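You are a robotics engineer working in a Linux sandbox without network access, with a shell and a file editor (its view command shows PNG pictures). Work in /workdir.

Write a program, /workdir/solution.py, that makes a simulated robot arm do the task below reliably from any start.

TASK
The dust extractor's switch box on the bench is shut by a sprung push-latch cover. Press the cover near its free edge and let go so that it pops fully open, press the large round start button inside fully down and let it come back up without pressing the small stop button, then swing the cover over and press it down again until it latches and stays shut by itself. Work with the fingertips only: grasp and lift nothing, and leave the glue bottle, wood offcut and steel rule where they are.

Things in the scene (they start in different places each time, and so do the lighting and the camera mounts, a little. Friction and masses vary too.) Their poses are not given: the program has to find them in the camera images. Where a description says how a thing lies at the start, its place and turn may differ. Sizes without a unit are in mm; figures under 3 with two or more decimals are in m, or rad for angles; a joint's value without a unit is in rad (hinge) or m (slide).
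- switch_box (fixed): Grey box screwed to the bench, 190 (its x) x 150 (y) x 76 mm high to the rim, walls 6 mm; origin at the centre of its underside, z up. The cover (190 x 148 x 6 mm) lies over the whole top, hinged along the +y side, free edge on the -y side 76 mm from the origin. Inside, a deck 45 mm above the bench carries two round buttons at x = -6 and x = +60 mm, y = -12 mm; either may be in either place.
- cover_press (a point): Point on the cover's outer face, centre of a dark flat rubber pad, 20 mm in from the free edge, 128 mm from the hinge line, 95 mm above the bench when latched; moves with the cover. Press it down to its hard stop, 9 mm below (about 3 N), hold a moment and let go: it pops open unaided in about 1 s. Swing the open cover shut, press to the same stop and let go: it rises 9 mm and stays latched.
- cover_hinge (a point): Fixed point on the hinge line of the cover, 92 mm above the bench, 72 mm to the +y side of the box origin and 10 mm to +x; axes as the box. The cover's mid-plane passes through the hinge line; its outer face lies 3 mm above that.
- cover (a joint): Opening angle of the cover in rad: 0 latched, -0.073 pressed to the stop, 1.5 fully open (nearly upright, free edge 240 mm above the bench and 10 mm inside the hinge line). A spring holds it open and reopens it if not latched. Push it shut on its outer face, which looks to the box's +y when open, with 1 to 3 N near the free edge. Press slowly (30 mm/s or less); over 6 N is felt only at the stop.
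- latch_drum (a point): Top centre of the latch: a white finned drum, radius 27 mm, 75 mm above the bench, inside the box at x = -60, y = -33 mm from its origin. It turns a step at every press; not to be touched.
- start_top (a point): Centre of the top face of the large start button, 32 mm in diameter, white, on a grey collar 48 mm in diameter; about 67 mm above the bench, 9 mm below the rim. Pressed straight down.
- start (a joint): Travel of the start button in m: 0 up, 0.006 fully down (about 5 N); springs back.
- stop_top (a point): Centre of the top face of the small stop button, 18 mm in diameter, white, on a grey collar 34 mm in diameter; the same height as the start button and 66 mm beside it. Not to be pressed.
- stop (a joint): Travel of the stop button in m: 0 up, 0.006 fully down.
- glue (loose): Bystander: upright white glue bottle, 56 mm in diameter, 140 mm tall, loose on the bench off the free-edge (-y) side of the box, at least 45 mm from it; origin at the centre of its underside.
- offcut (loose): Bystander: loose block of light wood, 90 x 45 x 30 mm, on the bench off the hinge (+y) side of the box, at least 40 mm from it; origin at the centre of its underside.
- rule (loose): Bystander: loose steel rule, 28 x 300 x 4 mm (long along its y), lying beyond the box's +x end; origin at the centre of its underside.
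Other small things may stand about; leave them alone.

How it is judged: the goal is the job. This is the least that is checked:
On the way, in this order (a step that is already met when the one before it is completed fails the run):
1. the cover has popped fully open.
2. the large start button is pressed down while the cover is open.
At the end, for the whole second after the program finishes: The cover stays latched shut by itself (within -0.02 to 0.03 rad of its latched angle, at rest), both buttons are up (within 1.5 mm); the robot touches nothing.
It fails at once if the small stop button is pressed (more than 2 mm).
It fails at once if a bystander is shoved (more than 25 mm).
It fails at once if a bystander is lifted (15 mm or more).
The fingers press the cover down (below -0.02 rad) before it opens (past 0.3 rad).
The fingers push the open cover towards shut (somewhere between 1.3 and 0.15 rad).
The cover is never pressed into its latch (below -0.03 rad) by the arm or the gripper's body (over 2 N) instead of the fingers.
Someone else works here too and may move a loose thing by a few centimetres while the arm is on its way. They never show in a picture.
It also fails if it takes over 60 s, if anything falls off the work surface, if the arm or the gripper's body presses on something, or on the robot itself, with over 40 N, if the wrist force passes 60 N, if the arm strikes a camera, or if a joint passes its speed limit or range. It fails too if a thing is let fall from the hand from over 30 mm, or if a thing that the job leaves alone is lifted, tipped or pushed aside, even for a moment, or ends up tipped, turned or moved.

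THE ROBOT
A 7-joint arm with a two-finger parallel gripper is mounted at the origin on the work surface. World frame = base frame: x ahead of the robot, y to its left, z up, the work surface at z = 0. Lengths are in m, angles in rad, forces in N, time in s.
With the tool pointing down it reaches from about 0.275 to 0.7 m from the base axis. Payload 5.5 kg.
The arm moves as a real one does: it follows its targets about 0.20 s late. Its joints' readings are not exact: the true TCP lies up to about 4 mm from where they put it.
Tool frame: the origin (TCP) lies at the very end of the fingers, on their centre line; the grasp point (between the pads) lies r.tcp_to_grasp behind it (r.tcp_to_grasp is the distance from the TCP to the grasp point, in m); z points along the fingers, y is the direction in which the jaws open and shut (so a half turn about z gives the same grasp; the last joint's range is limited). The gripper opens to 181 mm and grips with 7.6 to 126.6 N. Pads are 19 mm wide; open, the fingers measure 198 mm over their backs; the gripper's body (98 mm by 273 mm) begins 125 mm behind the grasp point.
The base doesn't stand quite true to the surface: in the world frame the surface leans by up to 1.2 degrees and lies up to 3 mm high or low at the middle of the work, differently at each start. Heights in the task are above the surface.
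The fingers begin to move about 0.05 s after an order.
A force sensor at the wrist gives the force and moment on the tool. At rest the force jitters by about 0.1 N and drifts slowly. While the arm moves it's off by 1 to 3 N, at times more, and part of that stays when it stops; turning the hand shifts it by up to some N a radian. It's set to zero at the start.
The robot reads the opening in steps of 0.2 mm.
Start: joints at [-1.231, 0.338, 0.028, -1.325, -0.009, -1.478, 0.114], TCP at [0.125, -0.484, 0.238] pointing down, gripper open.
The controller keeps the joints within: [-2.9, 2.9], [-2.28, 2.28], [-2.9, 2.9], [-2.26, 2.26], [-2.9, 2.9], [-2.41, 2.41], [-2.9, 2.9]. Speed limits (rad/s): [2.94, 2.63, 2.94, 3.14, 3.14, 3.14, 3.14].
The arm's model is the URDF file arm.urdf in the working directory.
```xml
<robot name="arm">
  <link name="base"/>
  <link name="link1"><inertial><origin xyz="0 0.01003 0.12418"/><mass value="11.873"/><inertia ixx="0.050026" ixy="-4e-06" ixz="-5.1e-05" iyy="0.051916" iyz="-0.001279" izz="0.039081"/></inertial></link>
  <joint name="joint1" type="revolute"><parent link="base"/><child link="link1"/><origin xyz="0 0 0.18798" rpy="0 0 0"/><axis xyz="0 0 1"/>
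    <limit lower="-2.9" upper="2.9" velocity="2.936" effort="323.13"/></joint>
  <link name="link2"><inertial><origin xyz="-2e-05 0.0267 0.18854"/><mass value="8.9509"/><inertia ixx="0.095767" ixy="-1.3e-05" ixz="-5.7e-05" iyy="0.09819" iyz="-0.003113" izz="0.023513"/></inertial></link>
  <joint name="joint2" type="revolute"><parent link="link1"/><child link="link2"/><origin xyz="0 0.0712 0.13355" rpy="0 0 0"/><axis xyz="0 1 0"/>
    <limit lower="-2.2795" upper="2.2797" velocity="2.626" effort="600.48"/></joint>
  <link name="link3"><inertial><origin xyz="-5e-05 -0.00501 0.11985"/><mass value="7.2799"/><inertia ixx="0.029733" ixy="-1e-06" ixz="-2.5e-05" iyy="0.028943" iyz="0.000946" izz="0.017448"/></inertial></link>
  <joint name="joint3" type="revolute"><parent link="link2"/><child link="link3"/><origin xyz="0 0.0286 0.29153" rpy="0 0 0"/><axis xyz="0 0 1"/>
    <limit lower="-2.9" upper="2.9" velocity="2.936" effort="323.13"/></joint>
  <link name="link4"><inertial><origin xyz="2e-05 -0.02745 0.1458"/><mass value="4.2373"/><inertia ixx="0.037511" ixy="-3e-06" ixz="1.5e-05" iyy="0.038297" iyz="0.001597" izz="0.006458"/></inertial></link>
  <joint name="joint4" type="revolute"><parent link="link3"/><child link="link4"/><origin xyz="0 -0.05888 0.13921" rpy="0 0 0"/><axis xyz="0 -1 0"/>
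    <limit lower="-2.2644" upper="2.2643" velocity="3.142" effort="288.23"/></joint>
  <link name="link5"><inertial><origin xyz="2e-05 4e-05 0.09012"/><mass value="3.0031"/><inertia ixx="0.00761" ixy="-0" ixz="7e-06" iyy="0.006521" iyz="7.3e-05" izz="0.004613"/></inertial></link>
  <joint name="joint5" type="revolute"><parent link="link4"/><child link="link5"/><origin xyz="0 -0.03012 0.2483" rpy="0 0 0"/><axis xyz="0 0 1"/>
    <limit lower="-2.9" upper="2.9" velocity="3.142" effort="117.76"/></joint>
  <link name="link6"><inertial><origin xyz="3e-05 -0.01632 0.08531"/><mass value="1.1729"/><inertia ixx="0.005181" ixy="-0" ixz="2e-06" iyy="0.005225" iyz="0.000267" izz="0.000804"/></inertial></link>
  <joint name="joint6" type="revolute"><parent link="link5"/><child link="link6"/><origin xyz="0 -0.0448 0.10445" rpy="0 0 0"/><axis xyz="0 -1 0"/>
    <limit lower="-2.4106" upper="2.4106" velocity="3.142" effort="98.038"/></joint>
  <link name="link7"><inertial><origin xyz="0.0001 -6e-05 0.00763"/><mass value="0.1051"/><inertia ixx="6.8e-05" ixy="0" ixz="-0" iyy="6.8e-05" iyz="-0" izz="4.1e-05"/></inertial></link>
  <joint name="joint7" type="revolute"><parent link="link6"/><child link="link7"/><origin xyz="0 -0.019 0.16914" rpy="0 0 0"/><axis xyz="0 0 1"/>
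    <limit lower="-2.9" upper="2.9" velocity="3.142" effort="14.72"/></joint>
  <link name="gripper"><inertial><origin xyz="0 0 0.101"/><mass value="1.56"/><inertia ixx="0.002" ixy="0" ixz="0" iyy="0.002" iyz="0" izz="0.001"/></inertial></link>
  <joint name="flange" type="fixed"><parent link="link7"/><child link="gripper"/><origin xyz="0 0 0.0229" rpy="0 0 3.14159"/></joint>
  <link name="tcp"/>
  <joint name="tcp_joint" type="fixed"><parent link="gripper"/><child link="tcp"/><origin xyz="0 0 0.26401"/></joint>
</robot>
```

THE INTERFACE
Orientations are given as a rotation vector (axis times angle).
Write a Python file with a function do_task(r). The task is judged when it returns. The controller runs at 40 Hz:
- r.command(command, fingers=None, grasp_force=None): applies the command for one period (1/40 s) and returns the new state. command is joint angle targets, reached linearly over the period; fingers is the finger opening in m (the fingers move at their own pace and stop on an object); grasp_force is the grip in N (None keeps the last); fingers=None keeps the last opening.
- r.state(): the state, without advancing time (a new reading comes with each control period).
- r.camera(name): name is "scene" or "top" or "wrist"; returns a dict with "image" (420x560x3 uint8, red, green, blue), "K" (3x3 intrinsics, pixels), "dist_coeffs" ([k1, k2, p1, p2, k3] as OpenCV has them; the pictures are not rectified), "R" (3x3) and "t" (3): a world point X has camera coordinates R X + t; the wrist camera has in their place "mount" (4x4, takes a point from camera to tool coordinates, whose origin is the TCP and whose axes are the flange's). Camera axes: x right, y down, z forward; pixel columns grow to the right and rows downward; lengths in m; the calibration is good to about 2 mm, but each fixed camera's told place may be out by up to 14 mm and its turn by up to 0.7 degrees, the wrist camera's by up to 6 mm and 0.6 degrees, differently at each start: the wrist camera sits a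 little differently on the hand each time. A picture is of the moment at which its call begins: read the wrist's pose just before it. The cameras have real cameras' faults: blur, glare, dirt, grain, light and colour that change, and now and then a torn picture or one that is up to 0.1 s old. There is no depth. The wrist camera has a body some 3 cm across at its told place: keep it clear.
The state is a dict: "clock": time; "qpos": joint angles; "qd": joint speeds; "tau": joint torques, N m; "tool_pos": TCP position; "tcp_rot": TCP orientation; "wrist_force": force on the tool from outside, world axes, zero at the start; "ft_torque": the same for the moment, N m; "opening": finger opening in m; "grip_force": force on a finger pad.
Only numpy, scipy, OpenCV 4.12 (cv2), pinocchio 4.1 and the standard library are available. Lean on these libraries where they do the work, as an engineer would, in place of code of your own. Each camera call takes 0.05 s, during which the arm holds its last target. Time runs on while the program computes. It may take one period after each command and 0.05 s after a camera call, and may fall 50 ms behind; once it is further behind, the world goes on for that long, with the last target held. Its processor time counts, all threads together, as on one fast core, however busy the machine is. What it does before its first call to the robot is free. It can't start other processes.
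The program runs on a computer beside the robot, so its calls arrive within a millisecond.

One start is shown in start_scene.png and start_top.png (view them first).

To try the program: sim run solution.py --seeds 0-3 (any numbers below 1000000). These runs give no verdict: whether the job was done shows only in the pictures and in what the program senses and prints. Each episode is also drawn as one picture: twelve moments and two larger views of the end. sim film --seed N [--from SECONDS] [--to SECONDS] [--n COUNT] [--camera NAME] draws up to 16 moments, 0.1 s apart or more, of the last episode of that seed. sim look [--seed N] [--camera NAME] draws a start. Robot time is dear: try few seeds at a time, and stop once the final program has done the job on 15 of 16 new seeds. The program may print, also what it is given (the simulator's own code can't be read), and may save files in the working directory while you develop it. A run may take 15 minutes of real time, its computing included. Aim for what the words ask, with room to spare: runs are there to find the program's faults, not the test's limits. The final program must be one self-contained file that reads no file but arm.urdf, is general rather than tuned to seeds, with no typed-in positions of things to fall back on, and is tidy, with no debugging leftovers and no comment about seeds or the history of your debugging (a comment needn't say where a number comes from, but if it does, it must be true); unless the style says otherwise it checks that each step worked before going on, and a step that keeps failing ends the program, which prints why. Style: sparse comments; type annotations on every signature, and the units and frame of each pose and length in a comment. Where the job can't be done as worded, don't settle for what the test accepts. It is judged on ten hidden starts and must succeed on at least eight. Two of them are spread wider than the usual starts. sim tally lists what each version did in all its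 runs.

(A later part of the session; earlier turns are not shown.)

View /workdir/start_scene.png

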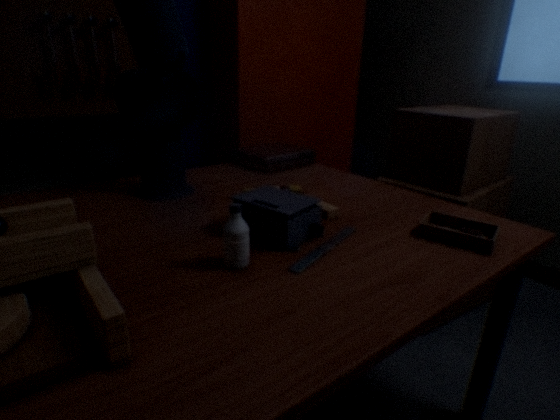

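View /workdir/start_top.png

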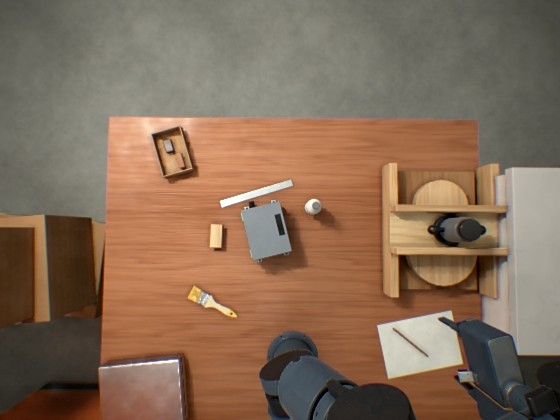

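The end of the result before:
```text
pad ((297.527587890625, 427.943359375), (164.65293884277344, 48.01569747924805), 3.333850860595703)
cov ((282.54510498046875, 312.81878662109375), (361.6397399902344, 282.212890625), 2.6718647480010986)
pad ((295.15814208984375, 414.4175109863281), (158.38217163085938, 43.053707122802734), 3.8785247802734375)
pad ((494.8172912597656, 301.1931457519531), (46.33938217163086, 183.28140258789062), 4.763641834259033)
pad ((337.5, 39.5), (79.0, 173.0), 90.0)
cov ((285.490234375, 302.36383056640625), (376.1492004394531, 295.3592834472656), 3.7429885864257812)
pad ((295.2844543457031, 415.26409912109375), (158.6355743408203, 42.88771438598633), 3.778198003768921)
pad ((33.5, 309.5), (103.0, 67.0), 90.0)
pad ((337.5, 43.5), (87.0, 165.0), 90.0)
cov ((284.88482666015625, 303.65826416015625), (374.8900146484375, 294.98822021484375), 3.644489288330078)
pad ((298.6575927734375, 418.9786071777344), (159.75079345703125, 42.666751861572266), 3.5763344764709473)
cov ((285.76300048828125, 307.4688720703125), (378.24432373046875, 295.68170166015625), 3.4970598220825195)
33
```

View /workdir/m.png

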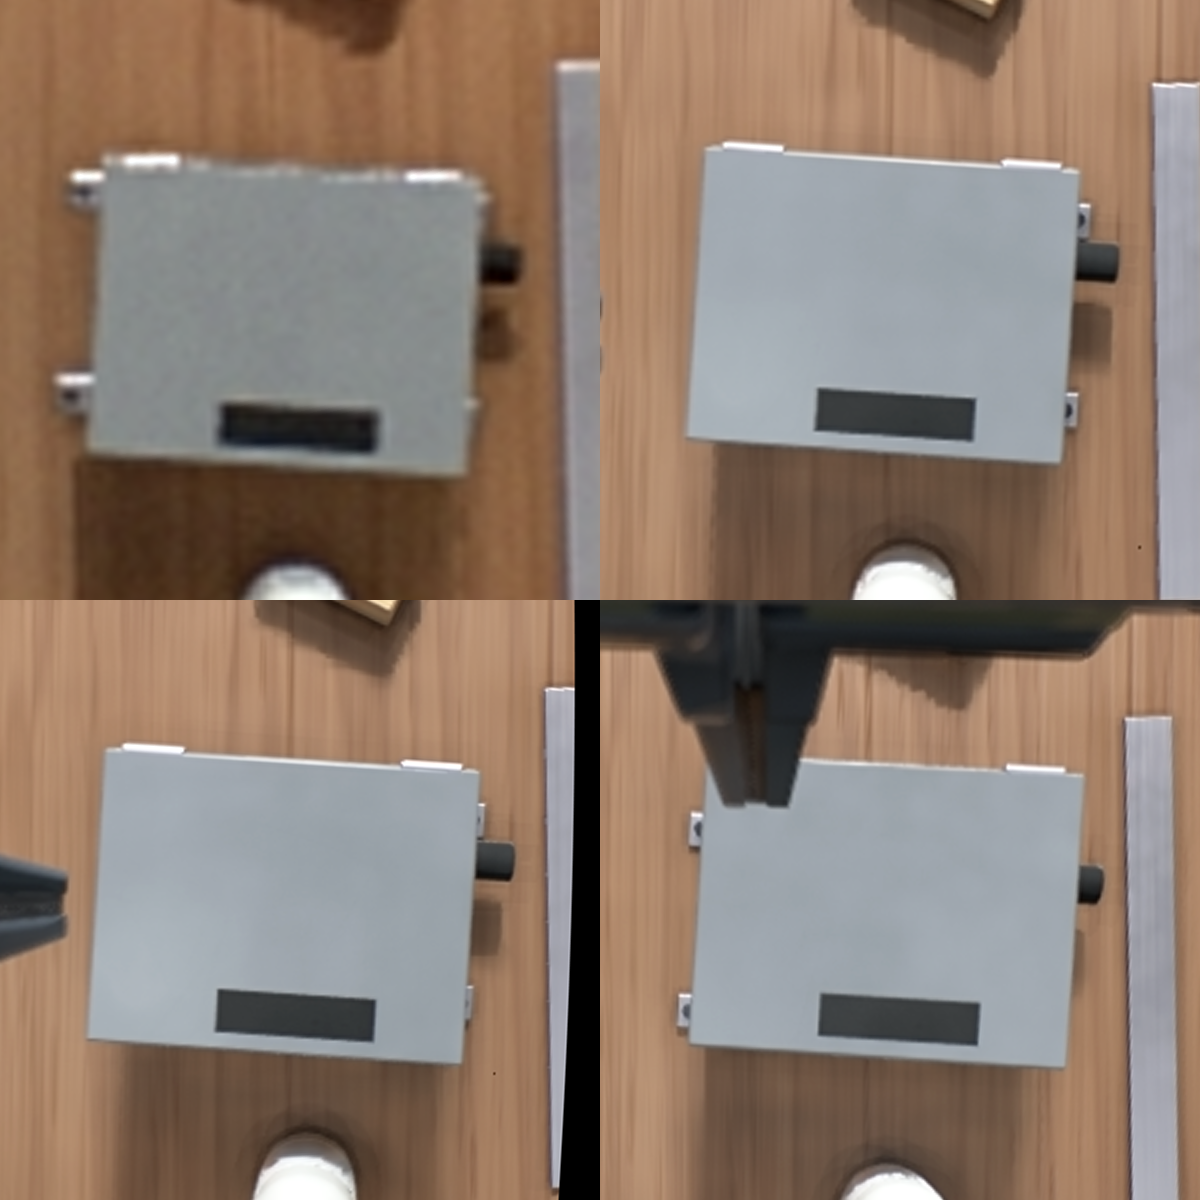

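```bash
cd /workdir; cat > solution.py <<'E'
"""Open the switch box, press its start button and latch the cover again.

Lengths are in m, angles in rad, forces in N, times in s. A pose is a 4x4 matrix that takes
points from the thing's own frame to the world frame, unless its comment names another frame.
"""
from collections.abc import Callable
from dataclasses import dataclass
from typing import Any

import cv2
import numpy as np
import pinocchio as pin
from scipy.optimize import least_squares
from scipy.spatial.transform import Rotation

Array = np.ndarray
cv2.setNumThreads(1)

# The switch box: m, box frame.
HINGE = np.array([0.010, 0.072, 0.092])
FACE_OFFSET = 0.003
COVER_Z = 0.095
COVER_RECT = (-0.095, 0.095, -0.076, 0.072)  # x min, x max, y min, y max
PAD_RECT = (-0.030, 0.050, -0.067, -0.045)
PAD = np.array([0.010, -0.056, COVER_Z])
COVER_TRAVEL = 0.009
BUTTONS = np.array([[-0.006, -0.012, 0.067], [0.060, -0.012, 0.067]])
BUTTON_TRAVEL = 0.006
OPEN_ANGLE = 1.5  # rad

# The arm.
PERIOD = 0.025  # s
SHOULDER = np.array([0.0, 0.0, 0.3215])  # m, world
WRIST_TO_TCP = 0.456  # m
WRIST_REACH = 0.745  # m from the shoulder, with the elbow still bent
TIP_HALF_WIDTH = 0.0095  # m along tool x
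JOINT_SPEED = 1.7  # rad/s, peak
TRANSIT_Z = 0.33  # m, world
VIEW_Z = 0.29  # m, TCP above the bench
STOP_FORCE = 9.0  # N, more than any spring in the box gives
ATTEMPTS = 3
UP = np.array([0.0, 0.0, 1.0])


class StepFailed(Exception):
    """A step of the job could not be done."""


def pose(rotvec: Array, position: Array) -> Array:
    """Pose from a rotation vector (rad) and a position (m), both in the parent frame."""
    out = np.eye(4)
    out[:3, :3] = Rotation.from_rotvec(rotvec).as_matrix()
    out[:3, 3] = position
    return out


def apply(transform: Array, points: Array) -> Array:
    """Points (m) taken from a pose's own frame to its parent frame."""
    return points @ transform[:3, :3].T + transform[:3, 3]


def yaw_of(transform: Array) -> float:
    """Heading (rad, world) of a pose's x axis."""
    return float(np.arctan2(transform[1, 0], transform[0, 0]))


def swing(points: Array, angle: float) -> Array:
    """Where points of the latched cover (m, box frame) lie when it is open by angle (rad)."""
    return Rotation.from_rotvec([-angle, 0.0, 0.0]).apply(points - HINGE) + HINGE


def tool_pose(position: Array, heading: float, lean: Array | None = None) -> Array:
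    """Fingers-down tool pose at position (m, world) with tool x at heading (rad, world).

    lean is a further turn (rotation vector, rad, world). Far from the base the fingers also
    slant outwards, just enough to keep the wrist within reach.
    """
    turn = Rotation.from_euler("xz", [np.pi, heading])
    if lean is not None:
        turn = Rotation.from_rotvec(lean) * turn
    axis = np.cross(position, UP) / np.hypot(*position[:2])
    slanted = Rotation.from_rotvec(np.outer(np.arange(0.0, 0.6, 0.002), axis)) * turn
    reach = np.linalg.norm(position - slanted.apply(WRIST_TO_TCP * UP) - SHOULDER, axis=1)
    if reach.min() > WRIST_REACH:
        raise StepFailed(f"the point {position.round(3)} is out of reach")
    return pose(slanted[int(np.argmax(reach <= WRIST_REACH))].as_rotvec(), position)


def ease(duration: float) -> Array:
    """Minimum-jerk progress from 0 to 1, one value per period of duration (s)."""
    count = int(np.ceil(duration / PERIOD))
    u = np.arange(1, count + 1) / count
    return u**3 * (10 - 15 * u + 6 * u**2)


@dataclass
class View:
    """A picture and the camera that took it."""

    image: Array  # log of red, green, blue
    K: Array  # pixels
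    dist: Array
    camera: Array  # camera pose: m, world
    last_row: float  # the gripper hides the rows below this one

    def project(self, points: Array) -> Array:
        """Pixels of points (m, world)."""
        local = apply(np.linalg.inv(self.camera), points.reshape(-1, 3))
        xy = local[:, :2] / local[:, 2:]
        r2 = (xy**2).sum(axis=1, keepdims=True)
        k1, k2, p1, p2, k3 = self.dist
        tangential = 2 * xy * (xy @ [p2, p1])[:, None] + r2 * [p2, p1]
        xy = xy * (1 + r2 * (k1 + r2 * (k2 + r2 * k3))) + tangential
        return (xy @ self.K[:2, :2].T + self.K[:2, 2]).reshape(*points.shape[:-1], 2)

    def sample(self, points: Array) -> Array:
        """Log colours at a 2-D grid of points (m, world)."""
        pixels = self.project(points).astype(np.float32)
        return cv2.remap(self.image, pixels, None, cv2.INTER_LINEAR,
                         borderMode=cv2.BORDER_REPLICATE)

    def sees(self, points: Array) -> Array:
        """Which points (m, world) are in the picture and clear of the gripper."""
        pixels = self.project(points)
        return ((pixels > 2) & (pixels < [self.image.shape[1] - 3, self.last_row])).all(axis=-1)


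class Arm:
    """Motion, touch and sight, with the fingers shut to make one blunt tip."""

    def __init__(self, robot: Any) -> None:
        self.model = pin.buildModelFromUrdf("arm.urdf")
        self.data = self.model.createData()
        self.tcp = self.model.getFrameId("tcp")
        self.robot = robot
        self.state = robot.state()
        self.target = np.array(self.state["qpos"])  # rad
        self.mount_error = np.eye(4)  # true wrist camera pose: m, told camera frame

    def forward(self, joints: Array) -> Array:
        """Tool pose (m, world) at joints (rad)."""
        pin.framesForwardKinematics(self.model, self.data, joints)
        return self.data.oMf[self.tcp].homogeneous.copy()

    def solve(self, goal: Array, seed: Array) -> Array:
        """Joints (rad) near seed for the tool pose goal (m, world); joint 3 is left as it is."""
        joints, free = seed.copy(), [0, 1, 3, 4, 5, 6]
        for _ in range(100):
            now = self.forward(joints)
            error = np.r_[goal[:3, 3] - now[:3, 3], pin.log3(goal[:3, :3] @ now[:3, :3].T)]
            if np.linalg.norm(error) < 1e-6:
                return joints
            jacobian = pin.computeFrameJacobian(self.model, self.data, joints, self.tcp,
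                                                pin.LOCAL_WORLD_ALIGNED)[:, free]
            step = np.linalg.solve(jacobian.T @ jacobian + 1e-6 * np.eye(6), jacobian.T @ error)
            joints[free] += step / max(1.0, np.abs(step).max() / 0.2)
        raise StepFailed(f"no joint angles reach {goal[:3, 3].round(3)}")

    def command(self, joints: Array) -> None:
        """Head for joints (rad) for one period."""
        low, high = self.model.lowerPositionLimit, self.model.upperPositionLimit
        if np.any(joints < low + 0.02) or np.any(joints > high - 0.02):
            raise StepFailed("the motion would take a joint out of its range")
        self.target = joints
        self.state = self.robot.command(joints, fingers=0.0, grasp_force=20.0)

    def hold(self, duration: float) -> Array:
        """Keep the target for duration (s); returns the closing wrist force (N, world)."""
        forces = []
        for _ in range(round(duration / PERIOD)):
            self.command(self.target)
            forces.append(self.state["wrist_force"])
        return np.mean(forces[-4:], axis=0)

    def travel(self, goal: Array) -> None:
        """Move in joint space to the tool pose goal (m, world)."""
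        start, end = self.target, self.solve(goal, self.target)
        end[6] = (end[6] + np.pi) % (2 * np.pi) - np.pi
        for u in ease(max(0.9, 1.875 * np.abs(end - start).max() / JOINT_SPEED)):
            self.command(start + u * (end - start))

    def follow(self, path: Callable[[float], Array], duration: float) -> None:
        """Trace path, a tool pose (m, world) for each value from 0 to 1, in duration (s)."""
        rest = np.array(self.state["wrist_force"])
        for u in ease(duration):
            self.command(self.solve(path(u), self.target))
            if np.linalg.norm(self.state["wrist_force"] - rest) > 25.0:
                self.command(np.array(self.state["qpos"]))
                raise StepFailed("the hand met something unexpected")

    def line(self, goal: Array, duration: float) -> None:
        """Move straight to the tool pose goal (m, world) in duration (s)."""
        start = self.forward(self.target)
        turn = pin.log3(goal[:3, :3] @ start[:3, :3].T)

        def path(u: float) -> Array:
            out = pose(u * turn, start[:3, 3] + u * (goal[:3, 3] - start[:3, 3]))
            out[:3, :3] = out[:3, :3] @ start[:3, :3]
            return out

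        self.follow(path, duration)

    def rise(self, height: float, duration: float) -> None:
        """Raise the tool by height (m, world z) in duration (s)."""
        self.line(pose(np.zeros(3), height * UP) @ self.forward(self.target), duration)

    def press(self, stop_z: float, margin: float) -> float:
        """Press down to a hard stop expected within margin (m) of stop_z (m, world) and dwell.

        Returns the height (m, world) at which the stop was felt.
        """
        rest = self.hold(0.4)
        goal = self.forward(self.target)
        while self.state["wrist_force"][2] - rest[2] < STOP_FORCE:
            if goal[2, 3] < stop_z - margin - 0.003:
                raise StepFailed("no hard stop was felt where there should be one")
            goal[2, 3] -= PERIOD * (0.020 if goal[2, 3] > stop_z + margin else 0.006)
            self.command(self.solve(goal, self.target))
        felt_z = float(self.state["tool_pos"][2])
        self.hold(0.4)
        return felt_z

    def look(self, name: str) -> View:
        """The median of three pictures from a camera, taken with the arm at rest."""
        if name == "wrist":
            self.hold(0.55)
        state = self.robot.state()
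        shots = [self.robot.camera(name) for _ in range(3)]
        shot = shots[0]
        a, b, c = (s["image"] for s in shots)
        median = np.maximum(np.minimum(a, b), np.minimum(np.maximum(a, b), c))
        image = np.log(median.astype(np.float32) + 10)
        view = View(image, shot["K"], shot["dist_coeffs"], np.eye(4), image.shape[0] - 3)
        if name == "wrist":
            tool = pose(state["tcp_rot"], state["tool_pos"])
            view.camera = tool @ shot["mount"] @ self.mount_error
            view.last_row = view.project(apply(tool, np.array([0.014, 0.0, 0.0])))[1]
        else:
            view.camera[:3, :3] = shot["R"].T
            view.camera[:3, 3] = -shot["R"].T @ shot["t"]
        return view


def rect_mask(rect: tuple[float, ...], x: Array, y: Array, cell: float) -> Array:
    """Share of each grid cell at x, y, of size cell, that rect covers (all m, box frame)."""
    along = np.clip(np.minimum(x - rect[0], rect[1] - x) / cell + 0.5, 0, 1)
    across = np.clip(np.minimum(y - rect[2], rect[3] - y) / cell + 0.5, 0, 1)
    return np.outer(across, along).astype(np.float32)


def match_cover(view: View, centre: Array, radius: float, yaws: Array,
                cell: float) -> tuple[Array, float]:
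    """Best box pose (m, world) for a shut cover, and its score out of 1.

    Searches radius (m) about centre (m, world xy) in steps of cell (m), at yaws (rad, world),
    for a rectangle greyer than the bench with a dark pad in the right place.
    """
    half = round((radius + 0.15) / cell)
    x, y = np.meshgrid(*[np.arange(-half, half + 1) * cell] * 2)
    plan = view.sample(np.dstack([x + centre[0], y + centre[1], np.full_like(x, COVER_Z)]))
    cues = np.dstack([plan[..., 2] - plan[..., 0], plan[..., 1]])

    nx, ny = round(0.120 / cell), round(0.100 / cell)
    tx, ty = np.arange(-nx, nx + 1) * cell, np.arange(-ny, ny + 1) * cell
    outline = rect_mask(COVER_RECT, tx, ty, cell)
    inner = rect_mask(COVER_RECT, tx, ty, cell) > 0.99
    left, top, width, height = cv2.boundingRect(inner.astype(np.uint8))
    face = -rect_mask(PAD_RECT, tx, ty, cell)[top:top + height, left:left + width]

    best, best_score = np.eye(4), -np.inf
    for yaw in yaws:
        turn = cv2.getRotationMatrix2D((half, half), np.degrees(yaw), 1.0)
        grey, light = cv2.split(cv2.warpAffine(cues, turn, x.shape,
                                               borderMode=cv2.BORDER_REPLICATE))
        score = cv2.matchTemplate(grey, outline, cv2.TM_CCOEFF_NORMED)
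        rows, columns = score.shape
        score += cv2.matchTemplate(light, face, cv2.TM_CCOEFF_NORMED)[
            top:top + rows, left:left + columns]
        _, peak, _, (column, row) = cv2.minMaxLoc(score / 2)
        if peak > best_score:
            offset = np.array([column + nx - half, row + ny - half, 0]) * cell
            best = pose(yaw * UP, np.r_[centre, 0.0]) @ pose(np.zeros(3), offset)
            best_score = peak
    return best, best_score


def rect_edges(rect: tuple[float, ...], count: int) -> tuple[Array, Array]:
    """count points on each side of a rect on the shut cover, and normals (m, box frame)."""
    corners = np.array([[rect[i], rect[j], COVER_Z] for i, j in ((0, 2), (1, 2), (1, 3), (0, 3))])
    sides = np.roll(corners, -1, axis=0) - corners
    points = corners[:, None] + np.linspace(0.12, 0.88, count)[:, None] * sides[:, None]
    normals = np.cross(sides, UP) / np.linalg.norm(sides, axis=1, keepdims=True)
    return points.reshape(-1, 3), np.repeat(normals, count, axis=0)


def find_edges(view: View, box: Array, reach: float) -> tuple[Array, Array, Array]:
    """Edges of the cover and pad within reach (m) of where box (m, world) puts them.

    Returns the model points (m, box frame), their pixels and the unit normals in the picture.
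    """
    points, normals = map(np.vstack, zip(rect_edges(COVER_RECT, 20), rect_edges(PAD_RECT, 8)))
    offsets = np.arange(-reach - 0.002, reach + 0.002, 0.00025)  # m
    rays = apply(box, points[:, None] + offsets[:, None] * normals[:, None])
    profiles = cv2.GaussianBlur(view.sample(rays), (13, 1), 2.5)
    strength = np.linalg.norm(np.gradient(profiles, axis=1), axis=2)
    found = np.argmax(strength * (np.abs(offsets) <= reach), axis=1)
    pixels = view.project(rays)
    across = pixels[:, -1] - pixels[:, 0]
    across /= np.linalg.norm(across, axis=1, keepdims=True)
    seen = view.sees(rays).all(axis=1)
    return points[seen], pixels[np.arange(len(found)), found][seen], across[seen]


def fit_box(views: list[View], guesses: list[Array]) -> tuple[Array, Array, float]:
    """Fit the box and the wrist camera's seat together to views with different hand turns.

    guesses are box poses (m, world), one per view. Returns the box pose (m, world), the true
    camera pose (m, told camera frame) and the share of edge points that agree.
    """
    start = guesses[0]
    # Expected spread of box turn (rad) and place (m), then of camera turn and place.
    spread = np.array([0.012, 0.012, 0.2, 0.05, 0.05, 0.004] + [0.006] * 3 + [0.003] * 3)

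    def unpack(x: Array) -> tuple[Array, Array]:
        x = x * spread
        return start @ pose(x[:3], x[3:6]), pose(x[6:9], x[9:])

    def misfit(x: Array) -> Array:  # pixels
        box, error = unpack(x)
        out = []
        for view, (points, pixels, across) in zip(views, edges):
            moved = View(view.image, view.K, view.dist, view.camera @ error, view.last_row)
            out.append(((moved.project(apply(box, points)) - pixels) * across).sum(axis=1))
        return np.concatenate(out)

    def cost(x: Array) -> Array:
        return np.r_[0.3 * np.arcsinh(misfit(x)), x]

    x = np.zeros(12)
    for reach in (0.006, 0.003):
        edges = [find_edges(view, guess, reach) for view, guess in zip(views, guesses)]
        x = least_squares(lambda v: np.r_[0.3 * misfit(v), v], x).x
        x = least_squares(cost, x, max_nfev=15).x
        box, error = unpack(x)
        guesses = [v.camera @ np.linalg.inv(v.camera @ error) @ box for v in views]
    return box, error, float(np.mean(np.abs(misfit(x)) < 1.5))


class Job:
    """The steps of the task, each of which checks its own result."""

    def __init__(self, robot: Any) -> None:
        self.arm = Arm(robot)
        self.box = np.eye(4)  # m, world
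        self.side = -1.0  # the side of the box (its y) that the wrist camera is kept on

    def at(self, point: Array, tilt: float = 0.0) -> Array:
        """Tool pose (m, world) at point (m, box frame), tilted (rad) away from the hinge."""
        return tool_pose(apply(self.box, point), yaw_of(self.box) + self.side * np.pi / 2,
                         tilt * self.box[:3, 0])

    def over(self, point: Array, heading: float) -> Array:
        """Tool pose (m, world), tool x at heading (rad), to see point (m, box frame)."""
        target = apply(self.box, point)
        position = np.r_[target[:2] - 0.075 * np.array([np.cos(heading), np.sin(heading)]), VIEW_Z]
        return tool_pose(position, heading)

    def locate(self) -> None:
        arm = self.arm
        self.box, score = match_cover(arm.look("top"), np.array([0.5, 0.0]), 0.33,
                                      np.radians(np.arange(-180, 180, 4)), 0.006)
        print("top", score, self.box[:3, 3], yaw_of(self.box))
        bearing = np.arctan2(self.box[1, 3], self.box[0, 3])
        self.side = -1.0 if np.sin(yaw_of(self.box) - bearing) > 0 else 1.0
        arm.rise(TRANSIT_Z - arm.state["tool_pos"][2], 0.8)
        views, guesses = [], []
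        for heading in (yaw_of(self.box) - self.side * 0.5, yaw_of(self.box) + self.side * np.pi / 2):
            arm.travel(self.over(COVER_Z * UP, heading))
            views.append(arm.look("wrist"))
            guess, score = match_cover(views[-1], self.box[:2, 3], 0.02,
                                       yaw_of(self.box) + np.radians(np.arange(-6, 7, 1.5)), 0.002)
            print("wrist", score, guess[:3, 3], yaw_of(guess))
            guesses.append(guess)
        self.box, arm.mount_error, share = fit_box(views, guesses)
        print("fit", share, self.box, arm.mount_error)

    def run(self) -> None:
        arm = self.arm
        self.locate()
        arm.line(self.at(PAD + 0.018 * UP), 1.5)
        expected = apply(self.box, PAD)[2] - COVER_TRAVEL
        z = arm.press(expected, 0.010)
        print("stop", z, expected)
        self.box[2, 3] += z - expected
        arm.rise(0.014, 0.6)
        arm.line(self.at(np.array([0.01, -0.100, 0.22])), 0.8)
        arm.line(self.at(np.array([0.027, -0.100 if self.side > 0 else 0.0, VIEW_Z])), 1.0)
        arm.look("wrist"); arm.look("scene")
        arm.line(self.at(np.array([0.027, -0.050, 0.27]), 0.2), 1.0)
        arm.look("wrist")
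        arm.line(self.at(np.array([0.027, -0.012, 0.18]), 0.2), 1.0)
        arm.look("wrist"); arm.look("scene")


def do_task(r: Any) -> None:
    try:
        Job(r).run()
    except StepFailed as failure:
        print(f"Stopped: {failure}")
E
cat > tail.py <<'E'

import pickle as _pk, time as _tm, traceback as _tb
_orig = do_task
class _R:
    def __init__(s, r): s.r=r; s.log=[]; s.pics=[]
    def state(s): return s.r.state()
    def command(s,q,**k):
        st=s.r.command(q,**k); s.log.append((np.array(q),st)); return st
    def camera(s,n):
        st=s.r.state(); c=s.r.camera(n); s.pics.append((n,st,c)); return c
def do_task(r):
    np.set_printoptions(precision=4,suppress=True,linewidth=150)
    w=_R(r)
    try: _orig(w)
    except Exception: _tb.print_exc(); print(_tb.format_exc())
    k=w.pics[0][2]['t']
    f=f'd/run_{int(_tm.time()*10)}.pkl'; print(f)
    _pk.dump((w.log,w.pics),open(f,'wb'))
E
cat > t2.py <<'E'
import cv2,numpy as np,pickle,glob,time
from solution import *
o=pickle.load(open(glob.glob('d/ex1*')[0],'rb'))
c=o[0][2]
cam=np.eye(4);cam[:3,:3]=c['R'].T;cam[:3,3]=-c['R'].T@c['t']
out=[]
for f in ['start_top.png']+[f'pics/look_{i}.png' for i in list(range(1,7))+list(range(9,33))]:
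    im=cv2.imread(f)
    v=View(np.log(im[...,::-1].astype('f4')+10),c['K'],c['dist_coeffs'],cam,417)
    t=time.time();b,s=match_cover(v,np.array([.5,0]),.33,np.radians(np.arange(-180,180,4)),.006);t=time.time()-t
    y=yaw_of(b)
    b2,s2=match_cover(v,np.array([.5,0]),.33,y+np.radians(np.arange(40,320,4)),.006)
    print(f,round(s,2),round(s2,2),b[:2,3].round(3),round(np.degrees(y)),round(t,2))
    for R in (COVER_RECT,PAD_RECT):
        for p in v.project(apply(b,rect_edges(R,4)[0])): cv2.circle(im,tuple(int(x) for x in p.round()),1,(0,255,0),-1)
    out.append(im[110:330,170:400])
out.append(out[0]*0)
cv2.imwrite('m.png',np.vstack([np.hstack(out[k:k+8]) for k in range(0,32,8)]))
views=[];g=[]
for n,s,c in (o[5],o[8],o[11]):
    tool=pose(s['tcp_rot'],s['tool_pos'])
    v=View(np.log(c['image'].astype('f4')+10),c['K'],c['dist_coeffs'],tool@c['mount'],230)
    t=time.time();b,sc=match_cover(v,np.array([.56,0]),.02,np.radians(np.arange(-10,3,1.5)),.002);print(sc,b[:3,3],yaw_of(b),time.time()-t)
    views.append(v);g.append(b)
np.set_printoptions(precision=4,suppress=True)
t=time.time();print(*fit_box(views[1:],g[1:]),time.time()-t,sep='\n')
E
python3 t2.py
```

View /workdir/m.png

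```text
start_top.png 0.94 0.53 [0.491 0.127] 12 0.15
pics/look_1.png 0.94 0.6 [0.433 0.21 ] 40 0.13
pics/look_2.png 0.91 0.5 [0.596 0.   ] 0 0.13
pics/look_3.png 0.93 0.55 [ 0.56  -0.006] 0 0.13
pics/look_4.png 0.93 0.55 [ 0.517 -0.057] -28 0.14
pics/look_5.png 0.91 0.54 [ 0.648 -0.027] -8 0.13
pics/look_6.png 0.92 0.53 [ 0.482 -0.045] 8 0.13
pics/look_9.png 0.95 0.58 [0.541 0.012] -28 0.13
pics/look_10.png 0.81 0.51 [ 0.582 -0.082] -36 0.13
pics/look_11.png 0.93 0.57 [0.481 0.039] -8 0.13
pics/look_12.png 0.91 0.52 [0.569 0.133] -4 0.13
pics/look_13.png 0.92 0.51 [ 0.492 -0.129] 24 0.13
pics/look_14.png 0.95 0.57 [0.487 0.143] -28 0.13
pics/look_15.png 0.92 0.53 [0.561 0.019] -24 0.13
pics/look_16.png 0.95 0.55 [0.524 0.004] -4 0.13
pics/look_17.png 0.96 0.55 [0.561 0.063] -28 0.13
pics/look_18.png 0.93 0.48 [0.476 0.146] -12 0.13
pics/look_19.png 0.93 0.48 [ 0.624 -0.064] -20 0.13
pics/look_20.png 0.94 0.57 [ 0.524 -0.03 ] -12 0.13
pics/look_21.png 0.92 0.53 [ 0.592 -0.061] 16 0.13
pics/look_22.png 0.94 0.55 [0.59 0.09] 0 0.13
pics/look_23.png 0.91 0.52 [ 0.5   -0.051] 20 0.13
pics/look_24.png 0.94 0.52 [ 0.569 -0.065] 12 0.13
pics/look_25.png 0.93 0.56 [0.572 0.018] 28 0.13
pics/look_26.png 0.94 0.55 [0.523 0.062] -20 0.13
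pics/look_27.png 0.95 0.47 [0.456 0.063] -4 0.13
pics/look_28.png 0.92 0.57 [0.5   0.059] -24 0.13
pics/look_29.png 0.91 0.54 [ 0.47  -0.004] -4 0.13
pics/look_30.png 0.93 0.54 [ 0.59  -0.037] 20 0.13
pics/look_31.png 0.92 0.54 [ 0.542 -0.087] 4 0.13
pics/look_32.png 0.91 0.51 [0.478 0.075] 12 0.13
0.9645392894744873 [ 5.61995128e-01 -1.39512947e-04  0.00000000e+00] -0.06981317007977318 0.07847738265991211
0.9538136124610901 [ 5.61995128e-01 -1.39512947e-04  0.00000000e+00] -0.06981317007977318 0.07781338691711426
0.806684136390686 [ 0.56182362 -0.00408343  0.        ] -0.04363323129985824 0.07804083824157715
[[ 0.9976  0.0692 -0.0014  0.562 ]
 [-0.0692  0.9976 -0.0011 -0.0024]
 [ 0.0013  0.0011  1.     -0.0018]
 [ 0.      0.      0.      1.    ]]
[[ 1.     -0.0001  0.0019  0.0009]
 [ 0.0001  1.      0.0001  0.    ]
 [-0.0019 -0.0001  1.     -0.001 ]
 [ 0.      0.      0.      1.    ]]
0.949748743718593
0.08399295806884766
```

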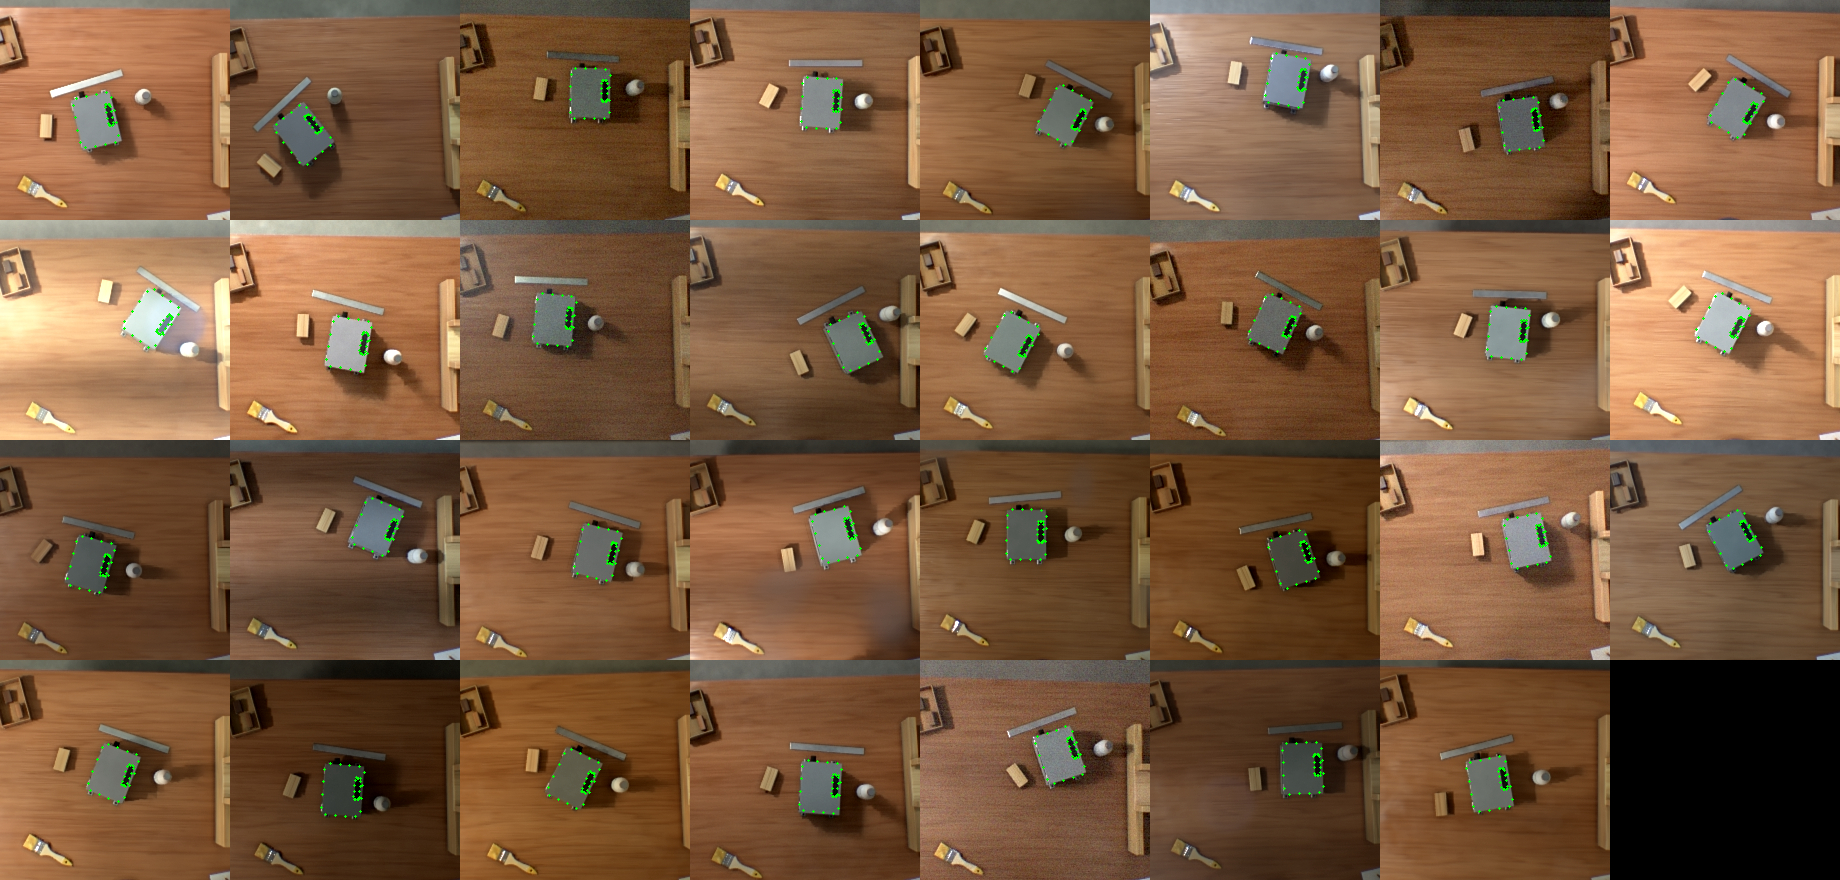

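```bash
cd /workdir; cat solution.py tail.py > dev.py; sim run dev.py --seeds 1 ;sim run dev.py --seeds 11; cat > show.py <<'E'
import cv2,numpy as np,pickle,glob,sys
fs=sorted(glob.glob('d/run_*'))[-int(sys.argv[1]):]
I=[]
for f in fs:
    log,p=pickle.load(open(f,'rb'))
    I+=[c['image'][...,::-1] for n,s,c in p[3::3]]
    while len(I)%4: I.append(I[0]*0)
cv2.imwrite('m.png',np.vstack([np.hstack(I[k:k+4]) for k in range(0,len(I),4)]))
E
python3 show.py 2
```

View /workdir/m.png

```text
seed 1: ran (13.7 s, 0.15 s of it while the program computed)
  peaks (forces smoothed over 0.04 s; joint_speed as a share of its limit): {'wrist_N': 29.29, 'joint_speed': 0.56}
  printed:
    top 0.9554166793823242 [0.4529 0.2179 0.    ] 0.6283185307179586
    wrist 0.9266890287399292 [0.4615 0.1968 0.    ] 0.6544984694978736
    wrist 0.9436042308807373 [0.4707 0.2013 0.    ] 0.6544984694978736
    fit 0.9722222222222222 [[ 0.8005 -0.5993  0.0005  0.4677]
     [ 0.5993  0.8005 -0.0002  0.1965]
     [-0.0003  0.0004  1.      0.0004]
     [ 0.      0.      0.      1.    ]] [[ 1.     -0.0011  0.0055  0.0031]
     [ 0.0011  1.     -0.0028 -0.0016]
     [-0.0055  0.0028  1.     -0.0001]
     [ 0.      0.      0.      1.    ]]
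    stop 0.08668338328885843 0.08633664700662538
    Stopped: the hand met something unexpected
    d/run_17992175373.pkl
seed 1 drawn, picture: /workdir/pics/film_2_1.png
1 run
seed 11: ran (13.07 s, 0.12 s of it while the program computed)
  peaks (forces smoothed over 0.04 s; joint_speed as a share of its limit): {'wrist_N': 26.33, 'joint_speed': 0.56}
  printed:
    top 0.8440458178520203 [ 0.584  -0.0808  0.    ] -0.5585053606381853
    wrist 0.9551292657852173 [ 0.5917 -0.0835  0.    ] -0.5846852994181003
    wrist 0.9328614473342896 [ 0.5962 -0.0913  0.    ] -0.5846852994181003
    fit 0.9464285714285714 [[ 0.827   0.5623 -0.0003  0.5972]
     [-0.5623  0.827  -0.0007 -0.0864]
     [-0.0001  0.0007  1.     -0.0028]
     [ 0.      0.      0.      1.    ]] [[ 1.      0.0008 -0.0035 -0.0021]
     [-0.0008  1.     -0.0041 -0.0019]
     [ 0.0035  0.0041  1.     -0.002 ]
     [ 0.      0.      0.      1.    ]]
    stop 0.08475259482394638 0.08315037206855899
    Stopped: the hand met something unexpected
    d/run_17992175526.pkl
seed 11 drawn, picture: /workdir/pics/film_3_11.png
1 run
```

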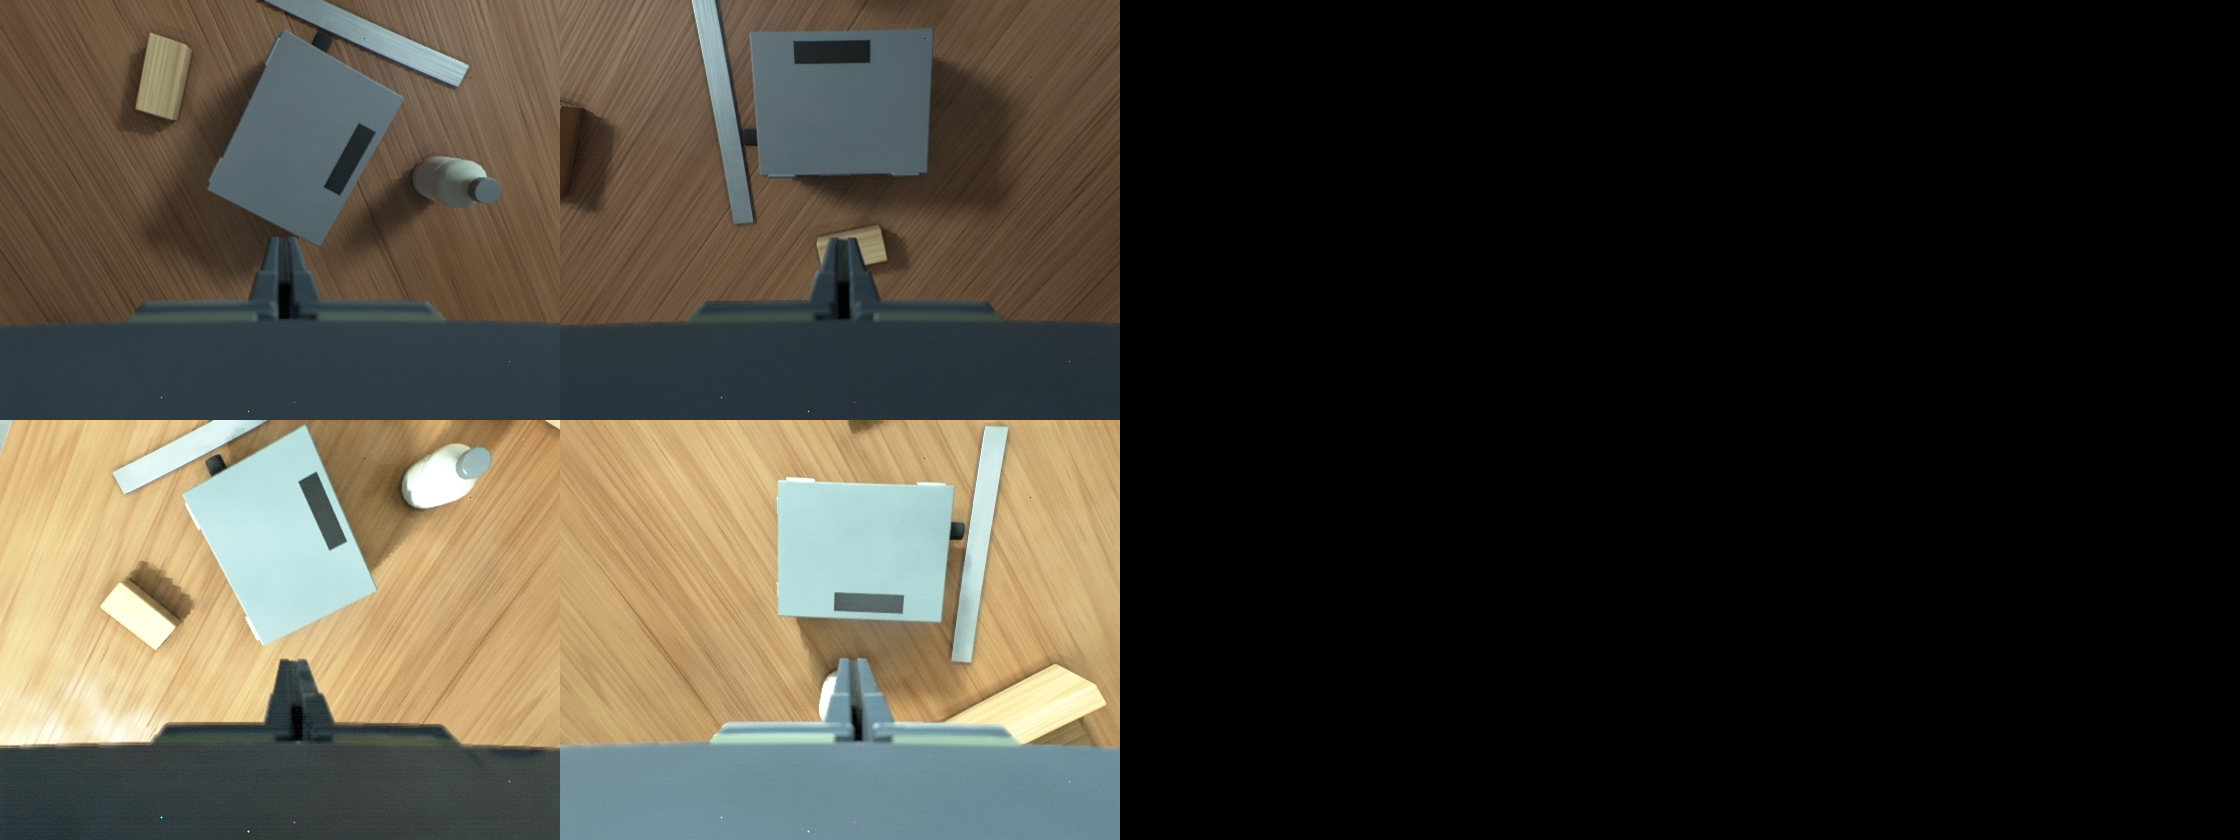

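```bash
cd /workdir; cat > tr.py <<'E'
import numpy as np,pickle,glob,sys
import pinocchio as pin
M=pin.buildModelFromUrdf('arm.urdf');D=M.createData();F=M.getFrameId('tcp')
f=sorted(glob.glob('d/run_*'))[-int(sys.argv[1])]
log,p=pickle.load(open(f,'rb'))
for q,s in log[::int(sys.argv[4])]:
    if float(sys.argv[2])<s['clock']<float(sys.argv[3]):
        pin.framesForwardKinematics(M,D,q)
        print(f"{s['clock']:.2f} cmd {D.oMf[F].translation[2]*1e3:.2f}",(s['tool_pos']*1e3).round(2),s['wrist_force'].round(1))
E
python3 tr.py 2 9.5 14 2
```

```text
9.53 cmd 99.34 [509.26 157.68 103.14] [-0.   0.2  0. ]
9.57 cmd 98.34 [509.28 157.68 102.16] [0.3 0.7 0.6]
9.62 cmd 97.34 [509.28 157.68 101.16] [0.2 0.1 0.6]
9.68 cmd 96.34 [509.28 157.68 100.16] [0.6 0.4 0.1]
9.72 cmd 96.04 [509.29 157.68  99.17] [0.5 0.  0.1]
9.78 cmd 95.74 [509.26 157.68  98.19] [0.  0.2 0.5]
9.82 cmd 95.44 [509.19 157.65  97.34] [0.2 0.4 0.3]
9.88 cmd 95.14 [509.16 157.62  96.68] [0.2 0.3 0.3]
9.93 cmd 94.84 [509.16 157.62  96.2 ] [-0.6  0.3  2.2]
9.97 cmd 94.54 [509.18 157.62  95.86] [-0.9  0.1  2.2]
10.03 cmd 94.24 [509.17 157.62  95.54] [-1.  -0.2  2.3]
10.07 cmd 93.94 [509.19 157.62  95.24] [-0.9 -0.3  2.5]
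10.12 cmd 93.64 [509.19 157.62  94.93] [-1.1 -0.3  2.7]
10.18 cmd 93.34 [509.19 157.62  94.6 ] [-1.2 -0.3  2.7]
10.22 cmd 93.04 [509.19 157.62  94.27] [-1.1 -0.6  2.5]
10.28 cmd 92.74 [509.2  157.62  93.95] [-1.2 -0.8  2.3]
10.32 cmd 92.44 [509.19 157.62  93.61] [-1.2 -0.8  2.6]
10.38 cmd 92.14 [509.21 157.63  93.31] [-1.3 -0.6  2.5]
10.43 cmd 91.84 [509.19 157.63  92.98] [-1.4 -0.7  2.6]
10.47 cmd 91.54 [509.19 157.63  92.68] [-1.4 -0.8  2.4]
10.53 cmd 91.24 [509.19 157.63  92.37] [-1.8 -0.9  2.5]
10.57 cmd 90.94 [509.19 157.63  92.07] [-1.7 -0.7  2.5]
10.62 cmd 90.64 [509.2  157.64  91.77] [-1.3 -0.8  2.3]
10.68 cmd 90.34 [509.22 157.65  91.48] [-1.8 -0.8  2.5]
10.72 cmd 90.04 [509.23 157.65  91.18] [-1.7 -0.8  2.3]
10.78 cmd 89.74 [509.23 157.66  90.87] [-1.8 -0.6  2.4]
10.82 cmd 89.44 [509.24 157.67  90.58] [-2.1 -0.4  2.8]
10.88 cmd 89.14 [509.23 157.67  90.28] [-1.9 -0.5  2.9]
10.93 cmd 88.84 [509.23 157.67  89.99] [-1.8 -0.6  3. ]
10.97 cmd 88.54 [509.23 157.68  89.69] [-1.8 -0.6  3.3]
11.03 cmd 88.24 [509.22 157.68  89.38] [-2.1 -0.4  3. ]
11.07 cmd 87.94 [509.22 157.69  89.08] [-2.3 -0.4  3.1]
11.12 cmd 87.64 [509.22 157.7   88.78] [-2.  -0.2  2.9]
11.18 cmd 87.34 [509.24 157.71  88.48] [-2.1 -0.3  3. ]
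11.22 cmd 87.04 [509.26 157.72  88.18] [-2.3 -0.2  3. ]
11.28 cmd 86.74 [509.24 157.72  87.88] [-2.4  0.1  3. ]
11.32 cmd 86.44 [509.26 157.74  87.58] [-2.  -0.1  3. ]
11.38 cmd 86.14 [509.25 157.74  87.29] [-2.1 -0.   4.1]
11.43 cmd 85.84 [509.24 157.74  87.02] [-2.6  0.2  5.6]
11.47 cmd 85.54 [509.24 157.75  86.78] [-3.4 -0.1  7.5]
11.53 cmd 85.39 [509.25 157.74  86.62] [-4.7  0.3 15.1]
11.57 cmd 85.39 [509.27 157.76  86.53] [-5.8  0.1 19.6]
11.62 cmd 85.39 [509.27 157.75  86.48] [-6.7  0.1 22.3]
11.68 cmd 85.39 [509.28 157.76  86.45] [-7.1 -0.  24.7]
11.72 cmd 85.39 [509.27 157.76  86.42] [-7.6  0.1 26.2]
11.78 cmd 85.39 [509.29 157.76  86.4 ] [-7.7  0.2 26.9]
11.82 cmd 85.39 [509.28 157.77  86.39] [-7.9 -0.  27.3]
11.88 cmd 85.39 [509.29 157.77  86.39] [-8.   0.1 27.7]
11.93 cmd 85.40 [509.29 157.76  86.39] [-8.2  0.1 28. ]
11.97 cmd 85.61 [509.29 157.76  86.38] [-8.3  0.1 28. ]
12.03 cmd 86.29 [509.29 157.77  86.38] [-8.1  0.  28. ]
12.07 cmd 87.52 [509.29 157.76  86.39] [-8.3  0.1 28. ]
12.12 cmd 89.24 [509.29 157.76  86.38] [-8.  -0.1 28. ]
12.18 cmd 91.30 [509.28 157.77  86.38] [-8.4  0.  28.1]
12.22 cmd 93.48 [509.29 157.77  86.38] [-8.1 -0.1 28.2]
12.28 cmd 95.53 [509.15 157.69  86.42] [-0.5  2.4 25.8]
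12.32 cmd 97.26 [508.97 157.63  86.47] [ 8.   4.9 22.6]
12.38 cmd 98.48 [508.55 157.43  86.84] [6.  2.1 5.3]
```

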